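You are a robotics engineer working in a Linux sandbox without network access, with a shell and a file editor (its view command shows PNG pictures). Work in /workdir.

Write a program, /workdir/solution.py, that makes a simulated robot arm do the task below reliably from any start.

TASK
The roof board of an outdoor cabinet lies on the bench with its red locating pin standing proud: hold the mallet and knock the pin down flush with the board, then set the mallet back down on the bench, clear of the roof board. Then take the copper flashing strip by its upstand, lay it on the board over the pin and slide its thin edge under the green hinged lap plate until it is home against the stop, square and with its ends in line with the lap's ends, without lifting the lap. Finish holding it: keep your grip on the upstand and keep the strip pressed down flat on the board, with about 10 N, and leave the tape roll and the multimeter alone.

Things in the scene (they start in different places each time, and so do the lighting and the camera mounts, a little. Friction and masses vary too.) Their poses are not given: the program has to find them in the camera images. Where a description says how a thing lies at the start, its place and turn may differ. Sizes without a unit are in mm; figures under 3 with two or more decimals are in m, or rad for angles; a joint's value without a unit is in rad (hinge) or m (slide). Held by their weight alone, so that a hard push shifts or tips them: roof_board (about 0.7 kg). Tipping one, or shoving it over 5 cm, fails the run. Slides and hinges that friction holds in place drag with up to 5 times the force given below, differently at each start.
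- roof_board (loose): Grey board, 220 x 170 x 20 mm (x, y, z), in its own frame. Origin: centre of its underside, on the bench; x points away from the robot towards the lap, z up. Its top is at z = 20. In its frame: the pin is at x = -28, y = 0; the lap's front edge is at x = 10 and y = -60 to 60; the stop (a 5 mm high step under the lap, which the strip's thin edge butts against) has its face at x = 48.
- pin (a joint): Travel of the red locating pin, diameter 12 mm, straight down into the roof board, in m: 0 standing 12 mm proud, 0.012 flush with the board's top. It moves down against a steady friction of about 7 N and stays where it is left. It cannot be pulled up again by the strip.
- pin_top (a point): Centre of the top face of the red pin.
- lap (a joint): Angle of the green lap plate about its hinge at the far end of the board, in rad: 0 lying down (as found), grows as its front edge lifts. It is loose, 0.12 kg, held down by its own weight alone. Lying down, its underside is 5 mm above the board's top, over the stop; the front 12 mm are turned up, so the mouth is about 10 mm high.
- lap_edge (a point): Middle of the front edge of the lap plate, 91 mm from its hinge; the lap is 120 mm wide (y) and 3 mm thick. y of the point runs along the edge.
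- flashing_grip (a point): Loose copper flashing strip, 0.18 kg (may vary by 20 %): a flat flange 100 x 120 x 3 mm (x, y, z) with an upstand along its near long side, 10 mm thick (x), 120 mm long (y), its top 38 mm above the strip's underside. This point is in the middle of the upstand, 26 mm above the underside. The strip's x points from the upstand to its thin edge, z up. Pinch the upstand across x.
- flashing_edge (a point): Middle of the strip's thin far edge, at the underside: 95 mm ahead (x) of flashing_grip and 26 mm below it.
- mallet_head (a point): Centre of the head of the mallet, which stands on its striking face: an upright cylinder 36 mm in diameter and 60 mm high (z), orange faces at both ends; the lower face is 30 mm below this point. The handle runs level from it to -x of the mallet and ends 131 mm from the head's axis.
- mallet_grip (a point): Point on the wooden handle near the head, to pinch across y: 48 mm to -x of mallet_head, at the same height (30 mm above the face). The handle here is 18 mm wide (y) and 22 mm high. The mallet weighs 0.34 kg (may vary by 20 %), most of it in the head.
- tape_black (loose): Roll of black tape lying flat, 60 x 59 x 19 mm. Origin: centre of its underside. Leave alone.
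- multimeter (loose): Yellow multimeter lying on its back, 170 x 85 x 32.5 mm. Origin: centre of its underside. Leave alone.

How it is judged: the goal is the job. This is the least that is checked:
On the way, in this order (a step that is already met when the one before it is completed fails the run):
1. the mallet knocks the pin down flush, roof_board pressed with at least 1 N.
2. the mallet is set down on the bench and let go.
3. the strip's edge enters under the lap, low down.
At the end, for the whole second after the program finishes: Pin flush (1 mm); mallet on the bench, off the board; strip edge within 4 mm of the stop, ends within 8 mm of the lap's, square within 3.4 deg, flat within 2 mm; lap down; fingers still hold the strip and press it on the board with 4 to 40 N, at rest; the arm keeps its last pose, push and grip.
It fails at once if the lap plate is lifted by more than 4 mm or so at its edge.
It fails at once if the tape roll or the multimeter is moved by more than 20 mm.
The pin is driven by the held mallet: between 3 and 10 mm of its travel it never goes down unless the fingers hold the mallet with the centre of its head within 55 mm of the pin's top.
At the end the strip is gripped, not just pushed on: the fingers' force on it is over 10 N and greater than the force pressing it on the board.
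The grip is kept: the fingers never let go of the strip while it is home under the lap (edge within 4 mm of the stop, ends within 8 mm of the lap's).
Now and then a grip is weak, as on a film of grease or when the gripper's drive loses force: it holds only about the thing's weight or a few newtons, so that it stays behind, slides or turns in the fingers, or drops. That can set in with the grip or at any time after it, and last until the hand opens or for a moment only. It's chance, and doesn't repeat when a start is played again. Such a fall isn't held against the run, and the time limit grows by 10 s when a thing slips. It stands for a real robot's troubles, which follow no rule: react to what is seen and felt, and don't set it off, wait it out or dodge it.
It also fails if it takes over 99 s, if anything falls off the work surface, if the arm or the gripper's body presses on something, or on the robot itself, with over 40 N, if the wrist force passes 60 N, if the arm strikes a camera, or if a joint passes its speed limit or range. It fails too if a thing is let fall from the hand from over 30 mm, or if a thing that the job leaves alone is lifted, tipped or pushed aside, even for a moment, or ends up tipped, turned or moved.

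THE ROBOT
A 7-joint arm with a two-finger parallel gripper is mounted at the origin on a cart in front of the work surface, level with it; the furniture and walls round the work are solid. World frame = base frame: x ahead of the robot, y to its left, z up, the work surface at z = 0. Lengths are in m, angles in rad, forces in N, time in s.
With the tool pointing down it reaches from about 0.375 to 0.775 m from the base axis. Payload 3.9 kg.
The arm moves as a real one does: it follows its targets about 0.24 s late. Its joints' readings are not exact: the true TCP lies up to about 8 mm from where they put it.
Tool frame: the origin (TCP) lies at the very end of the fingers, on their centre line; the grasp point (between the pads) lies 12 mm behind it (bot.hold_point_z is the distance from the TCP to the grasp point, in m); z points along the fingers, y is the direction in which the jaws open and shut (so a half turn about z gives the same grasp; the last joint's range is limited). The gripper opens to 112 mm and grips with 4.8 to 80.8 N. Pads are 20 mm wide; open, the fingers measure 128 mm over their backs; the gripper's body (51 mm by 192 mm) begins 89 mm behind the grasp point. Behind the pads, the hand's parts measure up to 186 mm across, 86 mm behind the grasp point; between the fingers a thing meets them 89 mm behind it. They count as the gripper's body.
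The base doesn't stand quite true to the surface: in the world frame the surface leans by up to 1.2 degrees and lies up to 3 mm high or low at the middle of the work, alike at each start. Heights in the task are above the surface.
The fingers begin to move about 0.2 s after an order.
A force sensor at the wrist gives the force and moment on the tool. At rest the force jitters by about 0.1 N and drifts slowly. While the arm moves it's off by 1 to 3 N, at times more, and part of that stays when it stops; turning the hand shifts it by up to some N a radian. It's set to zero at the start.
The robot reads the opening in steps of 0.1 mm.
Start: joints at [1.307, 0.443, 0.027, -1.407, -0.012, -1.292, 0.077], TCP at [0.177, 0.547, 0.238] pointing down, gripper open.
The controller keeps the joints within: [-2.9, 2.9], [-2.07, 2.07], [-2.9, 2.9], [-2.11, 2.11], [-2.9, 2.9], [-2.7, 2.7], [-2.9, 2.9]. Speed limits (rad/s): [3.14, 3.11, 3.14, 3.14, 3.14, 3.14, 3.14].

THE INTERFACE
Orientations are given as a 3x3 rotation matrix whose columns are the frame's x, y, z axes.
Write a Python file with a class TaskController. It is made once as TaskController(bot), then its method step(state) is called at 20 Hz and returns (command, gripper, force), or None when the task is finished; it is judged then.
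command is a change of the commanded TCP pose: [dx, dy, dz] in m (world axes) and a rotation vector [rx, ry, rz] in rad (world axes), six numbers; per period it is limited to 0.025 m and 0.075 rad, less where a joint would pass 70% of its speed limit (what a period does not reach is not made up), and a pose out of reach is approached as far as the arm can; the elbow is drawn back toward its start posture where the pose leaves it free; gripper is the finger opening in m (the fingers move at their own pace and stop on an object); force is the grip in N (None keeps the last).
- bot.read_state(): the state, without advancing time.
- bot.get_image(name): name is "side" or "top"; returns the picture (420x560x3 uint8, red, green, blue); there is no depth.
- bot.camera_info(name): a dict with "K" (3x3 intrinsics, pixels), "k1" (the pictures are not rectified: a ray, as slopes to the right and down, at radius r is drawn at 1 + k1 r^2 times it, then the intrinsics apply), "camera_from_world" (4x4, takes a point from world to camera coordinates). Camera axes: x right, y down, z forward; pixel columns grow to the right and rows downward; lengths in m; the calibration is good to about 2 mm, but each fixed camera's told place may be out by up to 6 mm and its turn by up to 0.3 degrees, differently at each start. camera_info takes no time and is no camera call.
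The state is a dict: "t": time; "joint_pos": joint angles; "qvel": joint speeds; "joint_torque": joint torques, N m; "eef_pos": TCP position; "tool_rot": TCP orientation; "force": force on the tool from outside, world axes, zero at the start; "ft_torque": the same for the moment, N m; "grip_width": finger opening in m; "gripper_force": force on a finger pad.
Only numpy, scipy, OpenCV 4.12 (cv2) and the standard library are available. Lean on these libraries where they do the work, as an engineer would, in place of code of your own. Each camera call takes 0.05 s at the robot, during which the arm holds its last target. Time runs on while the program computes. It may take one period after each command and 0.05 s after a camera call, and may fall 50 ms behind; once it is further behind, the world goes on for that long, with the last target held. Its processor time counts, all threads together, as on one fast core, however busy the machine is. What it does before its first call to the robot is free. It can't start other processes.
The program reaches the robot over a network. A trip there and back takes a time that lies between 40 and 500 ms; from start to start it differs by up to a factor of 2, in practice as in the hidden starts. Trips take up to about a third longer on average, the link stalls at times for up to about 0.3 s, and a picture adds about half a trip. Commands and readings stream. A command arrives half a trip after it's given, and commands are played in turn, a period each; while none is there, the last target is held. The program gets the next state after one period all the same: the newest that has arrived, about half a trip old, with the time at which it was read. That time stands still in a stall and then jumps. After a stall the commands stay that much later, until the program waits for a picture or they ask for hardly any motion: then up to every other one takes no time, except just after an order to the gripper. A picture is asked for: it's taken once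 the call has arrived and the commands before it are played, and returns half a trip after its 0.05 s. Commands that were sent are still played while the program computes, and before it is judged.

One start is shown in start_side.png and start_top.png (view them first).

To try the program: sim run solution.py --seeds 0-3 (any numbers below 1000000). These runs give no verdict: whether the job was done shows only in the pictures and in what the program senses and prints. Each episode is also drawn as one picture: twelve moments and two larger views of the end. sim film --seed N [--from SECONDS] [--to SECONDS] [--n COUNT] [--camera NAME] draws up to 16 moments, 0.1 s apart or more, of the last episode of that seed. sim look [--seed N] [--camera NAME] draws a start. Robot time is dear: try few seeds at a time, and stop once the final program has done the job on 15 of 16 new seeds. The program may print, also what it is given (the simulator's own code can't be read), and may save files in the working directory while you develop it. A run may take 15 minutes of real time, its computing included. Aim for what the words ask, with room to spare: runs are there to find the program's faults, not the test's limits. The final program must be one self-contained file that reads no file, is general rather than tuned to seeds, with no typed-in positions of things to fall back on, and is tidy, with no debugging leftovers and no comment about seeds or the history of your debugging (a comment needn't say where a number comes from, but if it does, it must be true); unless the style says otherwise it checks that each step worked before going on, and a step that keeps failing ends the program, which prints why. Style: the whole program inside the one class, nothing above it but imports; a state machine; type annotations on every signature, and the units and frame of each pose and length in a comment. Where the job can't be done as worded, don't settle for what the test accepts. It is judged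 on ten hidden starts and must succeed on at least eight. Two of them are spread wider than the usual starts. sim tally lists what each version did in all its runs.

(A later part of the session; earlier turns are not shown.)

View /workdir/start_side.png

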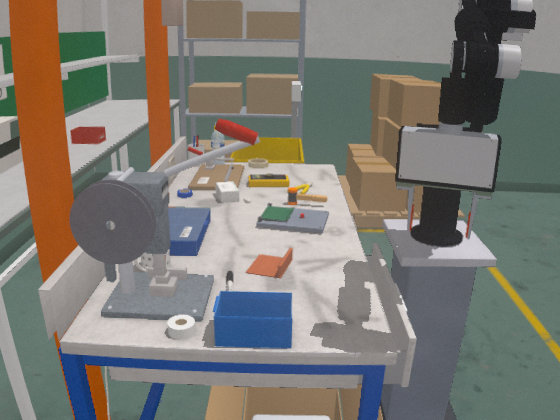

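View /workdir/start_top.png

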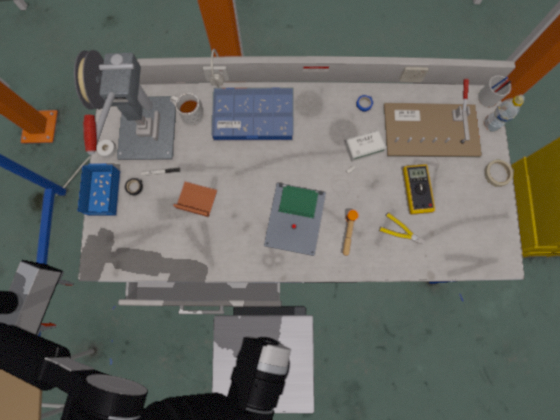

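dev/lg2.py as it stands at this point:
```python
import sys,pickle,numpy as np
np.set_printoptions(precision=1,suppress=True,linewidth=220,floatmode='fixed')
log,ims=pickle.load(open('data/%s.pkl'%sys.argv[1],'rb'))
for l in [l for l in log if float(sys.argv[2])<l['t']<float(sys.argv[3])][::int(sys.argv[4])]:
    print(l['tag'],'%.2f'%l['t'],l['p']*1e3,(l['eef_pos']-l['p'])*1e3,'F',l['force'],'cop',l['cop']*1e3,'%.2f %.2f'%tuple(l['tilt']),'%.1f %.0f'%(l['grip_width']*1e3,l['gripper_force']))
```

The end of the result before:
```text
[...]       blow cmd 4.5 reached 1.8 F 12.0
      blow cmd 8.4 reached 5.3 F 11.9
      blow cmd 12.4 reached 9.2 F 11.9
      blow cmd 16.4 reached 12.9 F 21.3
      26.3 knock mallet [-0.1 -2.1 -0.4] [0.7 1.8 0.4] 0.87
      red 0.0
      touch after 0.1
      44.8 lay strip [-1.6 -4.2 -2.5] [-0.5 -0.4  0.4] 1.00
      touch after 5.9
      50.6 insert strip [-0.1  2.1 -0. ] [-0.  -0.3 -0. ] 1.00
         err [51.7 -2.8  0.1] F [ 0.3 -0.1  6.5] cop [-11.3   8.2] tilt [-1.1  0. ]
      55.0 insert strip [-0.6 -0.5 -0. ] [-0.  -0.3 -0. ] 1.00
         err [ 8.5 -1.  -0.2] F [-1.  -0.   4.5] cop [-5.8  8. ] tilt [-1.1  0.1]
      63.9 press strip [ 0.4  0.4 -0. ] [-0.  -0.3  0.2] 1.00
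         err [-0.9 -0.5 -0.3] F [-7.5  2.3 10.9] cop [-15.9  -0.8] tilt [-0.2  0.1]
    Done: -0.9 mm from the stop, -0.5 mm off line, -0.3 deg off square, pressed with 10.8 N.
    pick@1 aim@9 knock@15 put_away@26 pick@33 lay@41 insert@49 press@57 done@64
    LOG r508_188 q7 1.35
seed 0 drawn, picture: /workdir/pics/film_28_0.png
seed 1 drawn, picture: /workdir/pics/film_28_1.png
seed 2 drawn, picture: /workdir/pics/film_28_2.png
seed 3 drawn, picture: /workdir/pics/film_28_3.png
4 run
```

```bash
cd /workdir; python3 dev/lg2.py r474_151 53 66.5 5; echo; python3 dev/lg2.py r417_287 58 68 5; echo; python3 dev/lg2.py r417_287 28.5 32.5 2;echo; python3 dev/lg2.py r468_195 5 9 2; sim film --seed 2 --from 6 --to 21 --n 12
```

```text
insert 53.05 [536.2 -45.7  37.3] [-1.9  0.7  0.4] F [-0.4 -0.2  4.4] cop [-3.0 13.2] -0.76 0.08 9.7 50
insert 53.33 [537.7 -46.0  37.4] [-3.2  0.9  0.5] F [-0.9  0.0  4.0] cop [-0.4 14.2] -0.76 0.08 9.7 50
insert 53.58 [539.1 -46.3  37.4] [-3.1  0.9  0.8] F [-0.6  0.1  2.6] cop [ 5.8 11.6] -0.76 0.08 9.7 50
insert 53.83 [540.6 -46.5  37.4] [-3.1  0.9  0.7] F [-0.7 -0.4  3.1] cop [-0.5 15.4] -0.76 0.08 9.7 50
insert 54.02 [542.0 -46.8  37.4] [-3.5  0.9  0.7] F [-0.5 -0.1  3.6] cop [-5.6 15.1] -0.76 0.08 9.7 50
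insert 54.33 [543.2 -47.0  37.4] [-2.9  0.8  0.6] F [-0.5  0.1  3.6] cop [-19.6   6.9] -0.76 0.08 9.7 50
insert 54.58 [543.2 -47.0  37.5] [-1.4  0.6  0.6] F [-0.5  0.1  3.8] cop [-9.6 -5.4] -0.76 0.08 9.7 50
press 54.83 [543.2 -47.0  37.4] [-1.2  0.7  0.5] F [-3.7  1.4  5.8] cop [-13.1   1.1] -0.73 0.08 9.7 50
press 55.04 [543.1 -47.0  37.2] [-1.1  0.6  0.6] F [-5.4  1.9  5.8] cop [-13.7  -3.2] -0.66 0.08 9.7 50
press 55.33 [543.1 -47.0  37.0] [-1.1  0.6  0.8] F [-6.1  2.0  6.0] cop [-13.5  -0.4] -0.58 0.08 9.7 50
press 55.58 [543.1 -46.9  36.8] [-1.0  0.6  0.9] F [-6.2  2.2  5.9] cop [-12.4  -5.8] -0.51 0.08 9.7 50
press 55.82 [543.1 -46.9  36.7] [-1.0  0.6  1.1] F [-6.5  2.1  5.8] cop [-11.7   1.0] -0.44 0.08 9.7 50
press 56.01 [543.1 -46.9  36.5] [-1.0  0.6  1.3] F [-6.4  2.0  5.8] cop [-14.1   1.3] -0.38 0.08 9.7 50
press 56.30 [543.0 -46.9  36.3] [-0.5  0.4  1.5] F [-6.0  1.3  4.5] cop [-11.7  11.4] -0.33 0.08 9.7 50
press 56.57 [543.0 -46.9  36.2] [-0.2  0.3  1.4] F [-5.5  1.3  5.6] cop [-20.9  12.1] -0.28 0.08 9.7 50
press 56.83 [543.0 -46.9  36.2] [-0.2  0.3  1.0] F [-5.7  1.0  6.3] cop [-21.8  11.7] -0.24 0.08 9.7 50
press 57.08 [543.0 -46.9  35.8] [-0.3  0.3  1.1] F [-5.6  1.3  6.1] cop [-20.3   1.1] -0.24 0.08 9.7 50
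press 57.30 [543.0 -46.9  35.5] [-0.3  0.2  1.2] F [-5.7  1.1  6.2] cop [-16.2   3.9] -0.24 0.08 9.7 50
press 57.51 [543.0 -46.9  35.4] [-0.3  0.2  1.3] F [-5.6  1.7  5.9] cop [-17.3   3.6] -0.24 0.08 9.7 50
press 57.83 [543.0 -46.9  35.2] [-0.3  0.1  1.3] F [-5.8  1.5  6.3] cop [-16.9   2.1] -0.24 0.08 9.7 50
press 58.08 [543.0 -46.9  35.0] [-0.3  0.1  1.4] F [-5.8  1.5  6.0] cop [-18.8  -5.0] -0.24 0.08 9.7 50
press 58.32 [543.0 -46.9  34.9] [-0.3  0.1  1.5] F [-5.9  1.4  6.2] cop [-24.7   5.8] -0.24 0.08 9.7 50
press 58.56 [543.0 -46.9  34.8] [-0.3  0.1  1.5] F [-5.5  2.3  6.1] cop [-26.8   6.2] -0.24 0.08 9.7 50
press 58.83 [543.0 -46.9  34.7] [-0.3  0.1  1.6] F [-6.2  1.1  5.9] cop [-19.5   0.3] -0.24 0.08 9.7 50
press 59.07 [543.0 -46.9  34.7] [-0.3  0.1  1.7] F [-6.4  1.2  5.8] cop [-18.7   1.1] -0.24 0.08 9.7 50
press 59.33 [543.0 -46.9  34.6] [-0.3  0.1  1.8] F [-6.3  1.0  6.0] cop [-23.1   0.8] -0.24 0.08 9.7 50
press 59.58 [543.0 -46.9  34.5] [-0.3  0.1  1.8] F [-6.1  1.1  6.1] cop [-21.4   0.6] -0.24 0.08 9.7 50
press 59.80 [543.0 -46.9  34.4] [-0.3  0.1  1.9] F [-6.5  1.1  6.0] cop [-23.3   2.0] -0.24 0.08 9.7 50
press 60.08 [543.0 -46.9  34.2] [-0.3  0.1  2.0] F [-6.0  1.2  6.1] cop [-26.6  -2.2] -0.24 0.08 9.7 50
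press 60.32 [543.0 -46.9  34.1] [-0.3  0.1  2.1] F [-6.2  1.5  6.0] cop [-24.1  -5.6] -0.24 0.08 9.7 50
press 60.54 [543.0 -46.9  34.0] [-0.3  0.1  2.1] F [-6.5  1.4  6.2] cop [-20.5  -0.6] -0.24 0.08 9.7 50
press 60.83 [543.0 -46.9  33.9] [-0.3  0.1  2.2] F [-6.4  1.1  6.1] cop [-27.6   2.4] -0.24 0.08 9.7 50
press 61.07 [543.0 -46.9  33.8] [-0.3  0.1  2.3] F [-6.4  1.2  5.9] cop [-26.2   6.2] -0.24 0.08 9.7 50
press 61.33 [543.0 -46.9  33.7] [-0.3  0.1  2.4] F [-6.3  1.1  6.3] cop [-24.3   5.1] -0.24 0.08 9.7 50
press 61.51 [543.0 -46.9  33.6] [-0.3  0.1  2.4] F [-6.5  1.1  5.9] cop [-21.5   8.0] -0.24 0.08 9.7 50
press 61.82 [543.0 -46.9  33.5] [-0.3  0.2  2.5] F [-6.7  0.5  5.9] cop [-25.4  -3.1] -0.24 0.08 9.7 50
press 62.07 [543.0 -46.9  33.4] [-0.3  0.2  2.6] F [-6.4  0.6  5.6] cop [-30.0  -7.7] -0.24 0.08 9.7 50
press 62.27 [543.0 -46.9  33.3] [-0.3  0.2  2.6] F [-6.4  0.4  5.8] cop [-30.5   2.4] -0.24 0.08 9.7 50
press 62.58 [543.0 -46.9  33.3] [-0.3  0.2  2.7] F [-6.5  0.4  5.9] cop [-28.1   2.3] -0.24 0.08 9.7 50
press 62.83 [543.0 -46.9  33.2] [-0.2  0.2  2.8] F [-7.4  0.9  5.8] cop [-25.5   0.6] -0.24 0.08 9.7 50
press 63.08 [543.0 -46.9  33.1] [-0.3  0.2  2.8] F [-7.2  0.9  6.1] cop [-28.1  -0.7] -0.24 0.08 9.7 50
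press 63.33 [543.0 -46.9  32.5] [-0.3  0.2  2.9] F [-6.9  1.7  5.9] cop [-26.0  -3.0] -0.24 0.08 9.7 50
press 63.58 [543.0 -46.9  32.3] [-0.3  0.2  3.0] F [-6.6  1.1  6.0] cop [-25.4   2.1] -0.24 0.08 9.7 50
press 63.79 [543.0 -46.9  32.0] [0.1 0.2 3.1] F [-6.5  0.9  5.9] cop [-25.0   0.9] -0.24 0.08 9.7 50
press 64.08 [543.0 -46.9  31.4] [0.1 0.2 3.1] F [-6.2  1.1  6.1] cop [-19.9   1.3] -0.24 0.08 9.7 50
press 64.33 [543.0 -46.9  31.1] [0.0 0.2 3.2] F [-6.4  1.0  6.2] cop [-12.6   7.8] -0.24 0.08 9.7 50
press 64.57 [543.0 -46.9  30.6] [0.0 0.2 3.3] F [-6.4  1.3  6.1] cop [-18.3   2.7] -0.24 0.08 9.7 50
press 64.80 [543.0 -46.9  30.0] [0.0 0.2 3.4] F [-6.2  1.0  6.2] cop [-22.3   5.3] -0.24 0.08 9.7 50
press 65.05 [543.0 -46.9  29.5] [0.0 0.2 3.4] F [-6.4  1.2  6.0] cop [-20.0   2.2] -0.24 0.08 9.7 50
press 65.32 [543.0 -46.9  28.9] [0.0 0.2 3.5] F [-6.0  1.2  6.2] cop [-21.5   5.9] -0.24 0.08 9.7 50
press 65.56 [543.0 -46.9  28.3] [0.0 0.2 3.6] F [-6.3  1.2  6.1] cop [-22.2   3.1] -0.24 0.08 9.7 50
press 65.83 [543.0 -46.9  27.6] [0.0 0.2 3.6] F [-6.1  1.0  6.4] cop [-26.9   2.0] -0.24 0.08 9.8 50
press 66.05 [543.0 -46.9  27.1] [0.0 0.2 3.7] F [-6.0  0.9  5.8] cop [-21.4   7.0] -0.24 0.08 9.8 50
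press 66.33 [543.0 -46.9  26.3] [-0.0  0.2  3.8] F [-6.1  1.3  6.1] cop [-16.4   4.5] -0.24 0.08 9.8 50

insert 58.02 [423.0  60.1  37.2] [-3.0 -0.2  0.6] F [-0.7  0.1  3.4] cop [1.1 8.4] -0.71 0.23 9.7 60
insert 58.29 [424.5  60.4  37.2] [-2.9 -0.1  0.6] F [-0.8  0.0  3.1] cop [20.8 22.4] -0.71 0.23 9.7 60
insert 58.54 [424.5  60.4  37.2] [-1.6  0.0  0.6] F [-1.3 -0.6  3.5] cop [16.8 30.6] -0.71 0.23 9.7 60
press 58.79 [424.5  60.4  37.2] [-1.4 -0.1  0.6] F [-4.7 -1.5  6.1] cop [-5.9 21.2] -0.68 0.23 9.7 60
press 59.02 [424.5  60.4  37.1] [-1.3 -0.2  0.6] F [-5.8 -1.7  7.3] cop [-8.7 16.8] -0.61 0.23 9.7 60
press 59.29 [424.4  60.4  37.0] [-1.3 -0.2  0.4] F [-6.6 -2.1  8.9] cop [-3.9 15.7] -0.57 0.23 9.7 60
press 59.52 [424.4  60.4  37.0] [-1.3 -0.2  0.3] F [-7.1 -2.5  9.5] cop [-4.0 16.1] -0.50 0.23 9.7 60
press 59.77 [424.4  60.3  37.1] [-1.3 -0.2  0.1] F [-7.5 -2.9 10.5] cop [-8.8 10.8] -0.42 0.23 9.7 60
press 60.03 [424.4  60.3  37.1] [-1.3 -0.2 -0.0] F [-7.9 -3.4 11.0] cop [-8.7 13.7] -0.35 0.23 9.7 60
press 60.28 [424.4  60.3  37.2] [-1.3 -0.2 -0.2] F [-8.3 -3.7 11.4] cop [-1.9 14.9] -0.28 0.23 9.7 60
press 60.54 [424.3  60.3  37.3] [-1.3 -0.3 -0.5] F [-8.5 -3.3 11.9] cop [-2.4 16.2] -0.21 0.23 9.7 61
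press 60.79 [424.3  60.3  37.5] [-1.3 -0.3 -1.0] F [-8.5 -3.1 12.3] cop [-1.9 11.9] -0.14 0.23 9.7 61
press 61.02 [424.3  60.3  37.6] [-1.3 -0.4 -1.4] F [-8.1 -2.3 12.5] cop [-4.6 13.6] -0.07 0.23 9.8 61
press 61.29 [424.3  60.3  37.8] [-1.2 -0.6 -1.8] F [-8.0 -1.4 13.0] cop [-0.3 15.6] 0.01 0.23 9.8 61
press 61.53 [424.3  60.3  37.9] [-1.1 -0.6 -1.7] F [-7.6 -1.2 11.8] cop [-1.8 19.1] 0.05 0.23 9.7 61
press 61.73 [424.2  60.3  38.0] [-1.0 -0.7 -1.7] F [-7.2 -0.3 11.1] cop [-3.2 16.6] 0.12 0.23 9.7 61
press 62.04 [424.2  60.3  38.1] [-0.9 -0.8 -1.6] F [-6.8  0.3 10.3] cop [-3.4 19.8] 0.19 0.23 9.7 61
press 62.29 [424.2  60.3  38.1] [-0.8 -0.9 -1.6] F [-6.5  1.3  9.6] cop [-5.1 17.1] 0.26 0.23 9.7 60
press 62.50 [424.2  60.3  38.1] [-0.7 -1.0 -1.6] F [-6.1  1.3  8.7] cop [-3.0 21.2] 0.33 0.23 9.7 60
press 62.79 [424.2  60.3  38.1] [-0.6 -1.1 -1.5] F [-5.5  1.6  8.0] cop [-10.2  24.8] 0.41 0.23 9.7 60
press 63.02 [424.1  60.3  38.0] [-0.6 -1.3 -1.5] F [-5.4  1.4  7.6] cop [-6.5 30.9] 0.48 0.23 9.7 60
press 63.29 [424.1  60.3  37.9] [-0.6 -1.5 -1.4] F [-5.2  1.4  7.3] cop [-13.8  33.1] 0.55 0.24 9.7 60
press 63.54 [424.1  60.3  37.8] [-0.6 -1.7 -1.4] F [-5.2  1.3  7.0] cop [-7.4 38.1] 0.62 0.27 9.7 60
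press 63.75 [424.1  60.3  37.7] [-0.5 -1.8 -1.3] F [-5.2  1.1  7.2] cop [-9.6 39.5] 0.69 0.30 9.7 60
press 64.03 [424.1  60.3  37.6] [-0.5 -2.1 -1.3] F [-4.7  1.3  6.4] cop [-16.3  42.4] 0.76 0.33 9.7 60
press 64.28 [424.1  60.3  37.4] [-0.5 -2.1 -1.3] F [-5.1 -0.3  7.2] cop [-3.9 46.9] 0.84 0.38 9.7 60
press 64.53 [424.0  60.2  37.3] [-0.6 -2.0 -1.3] F [-5.1 -0.9  7.2] cop [-7.2 44.1] 0.91 0.43 9.7 60
press 64.79 [424.0  60.2  37.2] [-0.6 -1.9 -1.2] F [-4.9 -1.1  6.9] cop [-15.2  42.0] 0.98 0.47 9.7 60
press 65.03 [424.0  60.2  37.1] [-0.7 -1.7 -1.2] F [-5.2 -3.1  7.5] cop [-11.8  39.4] 1.05 0.50 9.7 60
press 65.27 [424.0  60.2  37.0] [-0.8 -1.6 -1.3] F [-5.0 -2.8  7.6] cop [-14.9  37.4] 1.12 0.54 9.7 60
press 65.54 [424.0  60.2  36.8] [-0.7 -1.6 -1.0] F [-5.2 -2.4  9.0] cop [-30.7  25.2] 1.15 0.55 9.7 60
press 65.79 [424.0  60.2  36.7] [-0.7 -1.6 -1.0] F [-5.5 -2.4 10.3] cop [-41.3  19.9] 1.15 0.55 9.7 60
press 66.04 [424.0  60.2  36.7] [-0.7 -1.6 -1.0] F [-6.0 -2.1 12.9] cop [-54.1  16.4] 1.15 0.55 9.7 60
press 66.28 [424.0  60.2  36.7] [-0.7 -1.6 -1.0] F [-5.9 -2.1 13.6] cop [-59.3  11.0] 1.15 0.55 9.7 60
press 66.54 [424.0  60.2  36.7] [-0.7 -1.6 -1.0] F [-6.1 -2.1 14.2] cop [-59.6  12.0] 1.15 0.55 9.7 60

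pick 28.57 [ 330.6 -264.3   55.0] [ 4.7  3.7 42.0] F [-2.5  8.2  3.3] cop [513.7 277.0] 0.00 -0.00 64.0 0
pick 28.68 [ 330.6 -264.3   42.6] [ 0.7  1.5 53.4] F [-3.2  8.5  3.4] cop [501.6 332.2] 0.00 -0.00 64.0 0
pick 28.77 [ 330.6 -264.3   31.5] [-0.4  0.4 61.1] F [-2.3  8.7  3.9] cop [435.1 288.1] 0.00 -0.00 64.0 0
pick 28.86 [ 330.6 -264.3   22.6] [-0.3  0.2 64.9] F [-2.2  8.9  4.0] cop [451.8 267.1] 0.00 -0.00 64.0 0
pick 28.97 [ 330.6 -264.3   17.0] [ 0.1  0.4 61.4] F [-2.6  8.6  3.3] cop [440.9 276.0] 0.00 -0.00 64.0 0
pick 29.07 [ 330.6 -264.3   15.0] [ 0.3  0.4 52.0] F [-2.2  8.5  3.0] cop [512.7 298.5] 0.00 -0.00 64.0 0
pick 29.17 [ 330.6 -264.3   15.0] [ 0.3  0.4 41.5] F [-2.8  9.2  3.2] cop [570.0 326.6] 0.00 -0.00 64.0 0
pick 29.24 [ 330.6 -264.3   15.0] [ 0.3  0.4 32.9] F [-3.2  9.6  2.3] cop [631.5 418.3] 0.00 -0.00 64.0 0
pick 29.36 [ 330.6 -264.3   15.0] [ 0.2  0.4 20.5] F [-1.9  9.0  2.8] cop [659.9 407.4] 0.00 -0.00 64.0 0
pick 29.46 [ 330.6 -264.3   15.0] [ 0.0  0.4 12.0] F [-2.3  9.0  2.9] cop [637.1 342.1] 0.00 -0.00 64.0 0
pick 29.56 [ 330.6 -264.3   15.0] [-0.1  0.4  6.4] F [-1.7  9.0  2.4] cop [696.8 379.5] 0.00 -0.00 64.0 0
pick 29.67 [ 330.6 -264.3   15.0] [-0.0  0.3  3.2] F [-2.0  9.0  2.8] cop [655.5 344.7] 0.00 -0.00 64.0 0
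pick 29.76 [ 330.6 -264.3   15.0] [0.1 0.2 2.1] F [-2.7  8.8  2.6] cop [605.4 351.5] 0.00 -0.00 64.0 0
pick 29.87 [ 330.6 -264.3   15.0] [0.2 0.2 1.4] F [-2.5  9.0  3.3] cop [573.9 362.1] 0.00 -0.00 64.0 0
pick 29.96 [ 330.6 -264.3   15.0] [0.3 0.3 1.1] F [-2.4  9.0  2.9] cop [535.7 325.9] 0.00 -0.00 64.0 0
pick 30.07 [ 330.6 -264.3   15.0] [0.3 0.3 0.9] F [-0.1 -0.0  0.1] cop [ 5.0 -6.4] -0.00 -0.00 64.0 0
pick 30.14 [ 330.6 -264.3   15.0] [0.2 0.3 0.8] F [-0.2  0.0 -0.0] cop [10.5 -1.1] -0.00 -0.00 64.0 0
pick 30.27 [ 330.6 -264.3   15.0] [0.2 0.3 0.7] F [-0.1 -0.0  0.1] cop [ 9.3 -2.1] -0.00 -0.00 64.0 0
pick 30.36 [ 330.6 -264.3   15.0] [0.2 0.3 0.7] F [-0.1  0.2 -0.1] cop [  4.9 -10.7] -0.00 -0.00 64.0 0
pick 30.46 [ 330.6 -264.3   15.0] [0.2 0.3 0.7] F [-0.1  0.2  0.0] cop [  9.6 -17.6] -0.00 -0.00 64.0 0
pick 30.57 [ 330.6 -264.3   15.0] [0.2 0.3 0.7] F [ 0.1  0.1 -0.1] cop [  4.6 -18.3] -0.00 -0.00 57.2 0
pick 30.68 [ 330.6 -264.3   15.0] [0.2 0.3 0.6] F [ 0.1  0.2 -0.1] cop [ -4.8 -14.6] -0.00 -0.00 45.4 0
pick 30.77 [ 330.6 -264.3   15.0] [0.2 0.3 0.6] F [-0.2  0.2 -0.0] cop [  0.1 -10.9] -0.00 -0.00 32.9 0
pick 30.87 [ 330.6 -264.3   15.0] [0.2 0.3 0.6] F [0.4 0.1 0.1] cop [27.5 -9.4] -0.00 -0.00 21.5 1
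pick 30.97 [ 330.6 -264.3   15.0] [0.2 0.3 0.6] F [-0.3  1.4  1.6] cop [ 49.6 -22.2] -0.00 -0.00 9.7 60
pick 31.07 [ 330.6 -264.3   17.3] [ 0.2  0.2 -1.6] F [-0.0  0.3  1.9] cop [ 75.4 -24.8] -0.00 -0.00 9.7 60
pick 31.18 [ 330.6 -264.3   22.3] [ 0.2  0.2 -6.7] F [-0.0  0.3  1.7] cop [ 42.3 -11.0] -0.00 -0.00 9.7 60
pick 31.27 [ 330.6 -264.3   26.4] [  0.2   0.2 -10.8] F [-0.1 -0.3  1.7] cop [45.3  4.1] -0.00 -0.00 9.7 60
pick 31.35 [ 330.6 -264.3   27.0] [  0.2   0.2 -11.3] F [-0.1  0.2  1.9] cop [43.2 -4.4] -0.00 -0.00 9.7 60
pick 31.48 [ 330.6 -264.3   27.0] [  0.2   0.2 -11.3] F [-0.0  0.2  1.7] cop [ 46.8 -11.9] -0.00 -0.00 9.7 60
pick 31.56 [ 330.6 -264.3   27.0] [  0.1   0.5 -11.3] F [ 1.5 -0.3  2.1] cop [ 40.7 -21.4] -0.00 -0.00 9.7 60
recover 31.68 [ 330.6 -264.3   26.2] [-3.0  2.0 -8.2] F [-0.0  0.2 -2.5] cop [ 47.8 -31.5] -0.00 -0.00 9.9 17
recover 31.77 [ 330.6 -264.3   21.0] [-3.2  1.6  0.8] F [ 0.0 -0.3 -1.9] cop [78.2 15.9] -0.00 -0.00 9.7 60
recover 31.87 [ 330.6 -264.3   15.8] [-1.7  1.0  8.6] F [ 0.2 -0.0 -1.4] cop [49.2  7.9] -0.00 -0.00 9.7 60
recover 31.96 [ 330.6 -264.3   15.0] [-0.8  0.8 10.9] F [-0.1  0.4 -2.0] cop [ 54.0 -21.6] -0.00 -0.00 9.9 8
recover 32.07 [ 330.6 -264.3   15.0] [-0.4  0.7 11.4] F [-0.1  0.1 -2.1] cop [ 69.1 -21.1] -0.00 -0.00 9.9 8
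recover 32.15 [ 330.6 -264.3   15.0] [-0.4  0.7 11.4] F [-0.2  0.5 -1.9] cop [ 69.9 -15.5] -0.00 -0.00 9.9 8
recover 32.28 [ 330.6 -264.3   15.0] [ 2.5 -1.0  9.7] F [-0.0 -0.1 -1.8] cop [72.9  2.7] -0.00 -0.00 9.9 8
recover 32.34 [ 330.6 -264.3   15.0] [ 3.5 -0.8  7.7] F [-0.1  0.3 -1.8] cop [61.2 -6.5] -0.00 -0.00 9.9 8
recover 32.48 [ 330.6 -264.3   15.0] [ 2.5 -0.2  3.9] F [-0.3  0.3 -1.3] cop [ 90.9 -25.9] -0.00 -0.00 9.9 8

pick 5.03 [427.4 215.7  14.0] [-0.2  0.3  0.1] F [-3.1 -0.6 -0.3] cop [-198.9  175.8] -0.00 -0.00 64.0 0
pick 5.17 [427.4 215.7  14.0] [-0.3  0.1 -0.2] F [-2.8 -0.6  0.0] cop [-196.0  164.7] -0.00 -0.00 64.0 0
pick 5.28 [427.4 215.7  14.0] [-0.4 -0.1 -0.5] F [-2.7 -0.9  0.3] cop [-193.8  169.7] -0.00 -0.00 64.0 0
pick 5.38 [427.4 215.7  14.0] [-0.5 -0.2 -0.8] F [-2.8 -0.4  0.1] cop [-188.5  159.4] -0.00 -0.00 64.0 0
pick 5.46 [427.4 215.7  14.0] [-0.6 -0.3 -1.0] F [-2.8 -0.7  0.1] cop [-205.1  150.0] -0.00 -0.00 64.0 0
pick 5.56 [427.4 215.7  14.0] [-0.7 -0.4 -1.3] F [-3.1 -0.6  0.1] cop [-214.8  173.8] -0.00 -0.00 64.0 0
pick 5.66 [427.4 215.7  14.0] [-0.5 -0.2 -0.8] F [-2.9 -0.8  0.0] cop [-208.8  163.5] -0.00 -0.00 64.0 0
pick 5.77 [427.4 215.7  14.0] [-0.2  0.1 -0.1] F [-2.8 -1.2  0.5] cop [-174.3  176.4] -0.00 -0.00 64.0 0
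pick 5.88 [427.4 215.7  14.0] [0.0 0.2 0.3] F [-2.8 -0.9  0.3] cop [-180.6  179.6] -0.00 -0.00 64.0 0
pick 5.96 [427.4 215.7  14.0] [0.1 0.3 0.5] F [-3.0 -0.7  0.1] cop [-204.3  183.7] -0.00 -0.00 64.0 0
pick 6.03 [427.4 215.7  14.0] [0.1 0.3 0.6] F [-2.8 -0.8  0.3] cop [-201.9  172.4] -0.00 -0.00 64.0 0
pick 6.16 [427.4 215.7  14.0] [0.1 0.3 0.6] F [-2.9 -0.7  0.2] cop [-199.4  170.9] -0.00 -0.00 64.0 0
pick 6.25 [427.4 215.7  14.0] [0.1 0.3 0.6] F [-2.8 -0.9 -0.0] cop [-190.4  165.9] -0.00 -0.00 64.0 0
pick 6.37 [427.4 215.7  14.0] [0.2 0.3 0.6] F [-2.8 -0.7  0.3] cop [-187.1  169.7] -0.00 -0.00 64.0 0
pick 6.46 [427.4 215.7  14.0] [0.2 0.3 0.6] F [-3.0 -0.8  0.2] cop [-191.0  175.7] -0.00 -0.00 64.0 0
pick 6.58 [427.4 215.7  14.0] [0.2 0.3 0.6] F [-2.8 -1.0 -0.0] cop [-195.8  177.2] -0.00 -0.00 64.0 0
pick 6.67 [427.4 215.7  14.0] [0.2 0.3 0.6] F [-2.9 -0.9  0.1] cop [-192.5  185.1] -0.00 -0.00 64.0 0
pick 6.77 [427.4 215.7  14.0] [0.2 0.3 0.6] F [ 0.1  0.1 -0.1] cop [ 0.2 -7.4] -0.00 0.00 64.0 0
pick 6.87 [427.4 215.7  14.0] [0.2 0.3 0.6] F [ 0.0 -0.1  0.1] cop [  0.2 -12.1] -0.00 0.00 64.0 0
pick 6.97 [427.4 215.7  14.0] [0.1 0.3 0.6] F [-0.1 -0.0  0.1] cop [-1.5 -9.9] -0.00 0.00 64.0 0
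pick 7.07 [427.4 215.7  14.0] [0.2 0.3 0.6] F [ 0.1 -0.1  0.0] cop [-5.6 -2.4] -0.00 0.00 64.0 0
pick 7.13 [427.4 215.7  14.0] [0.2 0.3 0.6] F [-0.2 -0.0  0.0] cop [ 9.4 -8.7] -0.00 0.00 64.0 0
pick 7.25 [427.4 215.7  14.0] [0.2 0.3 0.6] F [-0.2  0.1 -0.3] cop [ 9.3 -7.9] -0.00 0.00 63.8 0
pick 7.37 [427.4 215.7  14.0] [0.2 0.3 0.6] F [-0.1  0.1  0.1] cop [15.9  0.6] -0.00 0.00 53.5 0
pick 7.47 [427.4 215.7  14.0] [0.2 0.3 0.6] F [-0.3 -0.0  0.1] cop [ 7.5 -3.6] -0.00 0.00 40.2 0
pick 7.57 [427.4 215.7  14.0] [0.2 0.3 0.6] F [-0.1  0.2  0.1] cop [12.0 -5.2] -0.00 0.00 28.8 0
pick 7.62 [427.4 215.7  14.0] [0.1 0.3 0.6] F [-0.4 -0.3 -0.4] cop [16.6 -5.1] -0.00 0.00 21.5 0
pick 7.75 [427.4 215.7  14.8] [ 0.2  0.3 -0.2] F [-0.7 -0.3 -1.3] cop [27.0  3.4] -0.00 0.00 17.6 79
pick 7.88 [427.4 215.7  20.0] [ 0.1  0.2 -5.4] F [-0.4 -0.6 -0.1] cop [24.9 14.6] -0.00 0.00 17.9 20
recover 7.92 [427.4 215.7  17.0] [ 0.1  0.2 -2.4] F [-0.0 -0.2 -0.7] cop [ 9.4 18.2] -0.00 0.00 17.9 12
recover 8.07 [427.4 215.7  14.0] [0.1 0.2 0.6] F [-0.0 -0.2 -0.7] cop [14.6 -2.5] -0.00 0.00 17.9 11
recover 8.17 [427.4 215.7  14.0] [0.1 0.2 0.6] F [ 0.2 -0.6 -1.0] cop [18.3 -3.1] -0.00 0.00 17.9 11
recover 8.22 [427.4 215.7  14.0] [0.1 0.2 0.7] F [-0.3 -0.6 -1.3] cop [10.2  1.1] -0.00 0.00 17.9 11
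recover 8.38 [427.4 215.7  14.0] [1.2 0.9 2.8] F [ 0.2  0.3 -3.3] cop [33.7 -8.5] -0.00 0.00 17.9 8
recover 8.47 [427.4 215.7  14.0] [0.9 0.9 3.4] F [ 0.4 -0.2 -3.5] cop [ -2.1 -10.1] -0.00 0.00 17.9 8
recover 8.57 [427.4 215.7  14.0] [1.0 1.0 3.3] F [ 0.4  0.0 -3.5] cop [-16.8 -11.8] -0.00 0.00 17.6 80
recover 8.64 [427.4 215.7  14.0] [1.0 1.0 3.1] F [ 0.3 -0.4 -3.4] cop [1.3 8.3] -0.00 0.00 17.6 80
recover 8.72 [427.4 215.7  14.0] [0.6 0.8 2.9] F [-0.3 -0.2 -0.5] cop [-3.1  5.8] -0.00 0.00 18.5 0
find 8.86 [427.4 215.7  16.8] [ 0.4  0.5 -0.2] F [ 0.1 -0.1 -0.1] cop [-16.3   9.5] -0.00 0.00 33.2 0
find 8.97 [427.4 215.7  37.9] [  0.4   0.6 -21.5] F [ 0.1  0.0 -0.4] cop [-4.1  4.1] -0.00 0.00 46.5 0
picture: /workdir/pics/part_0_2.png
```

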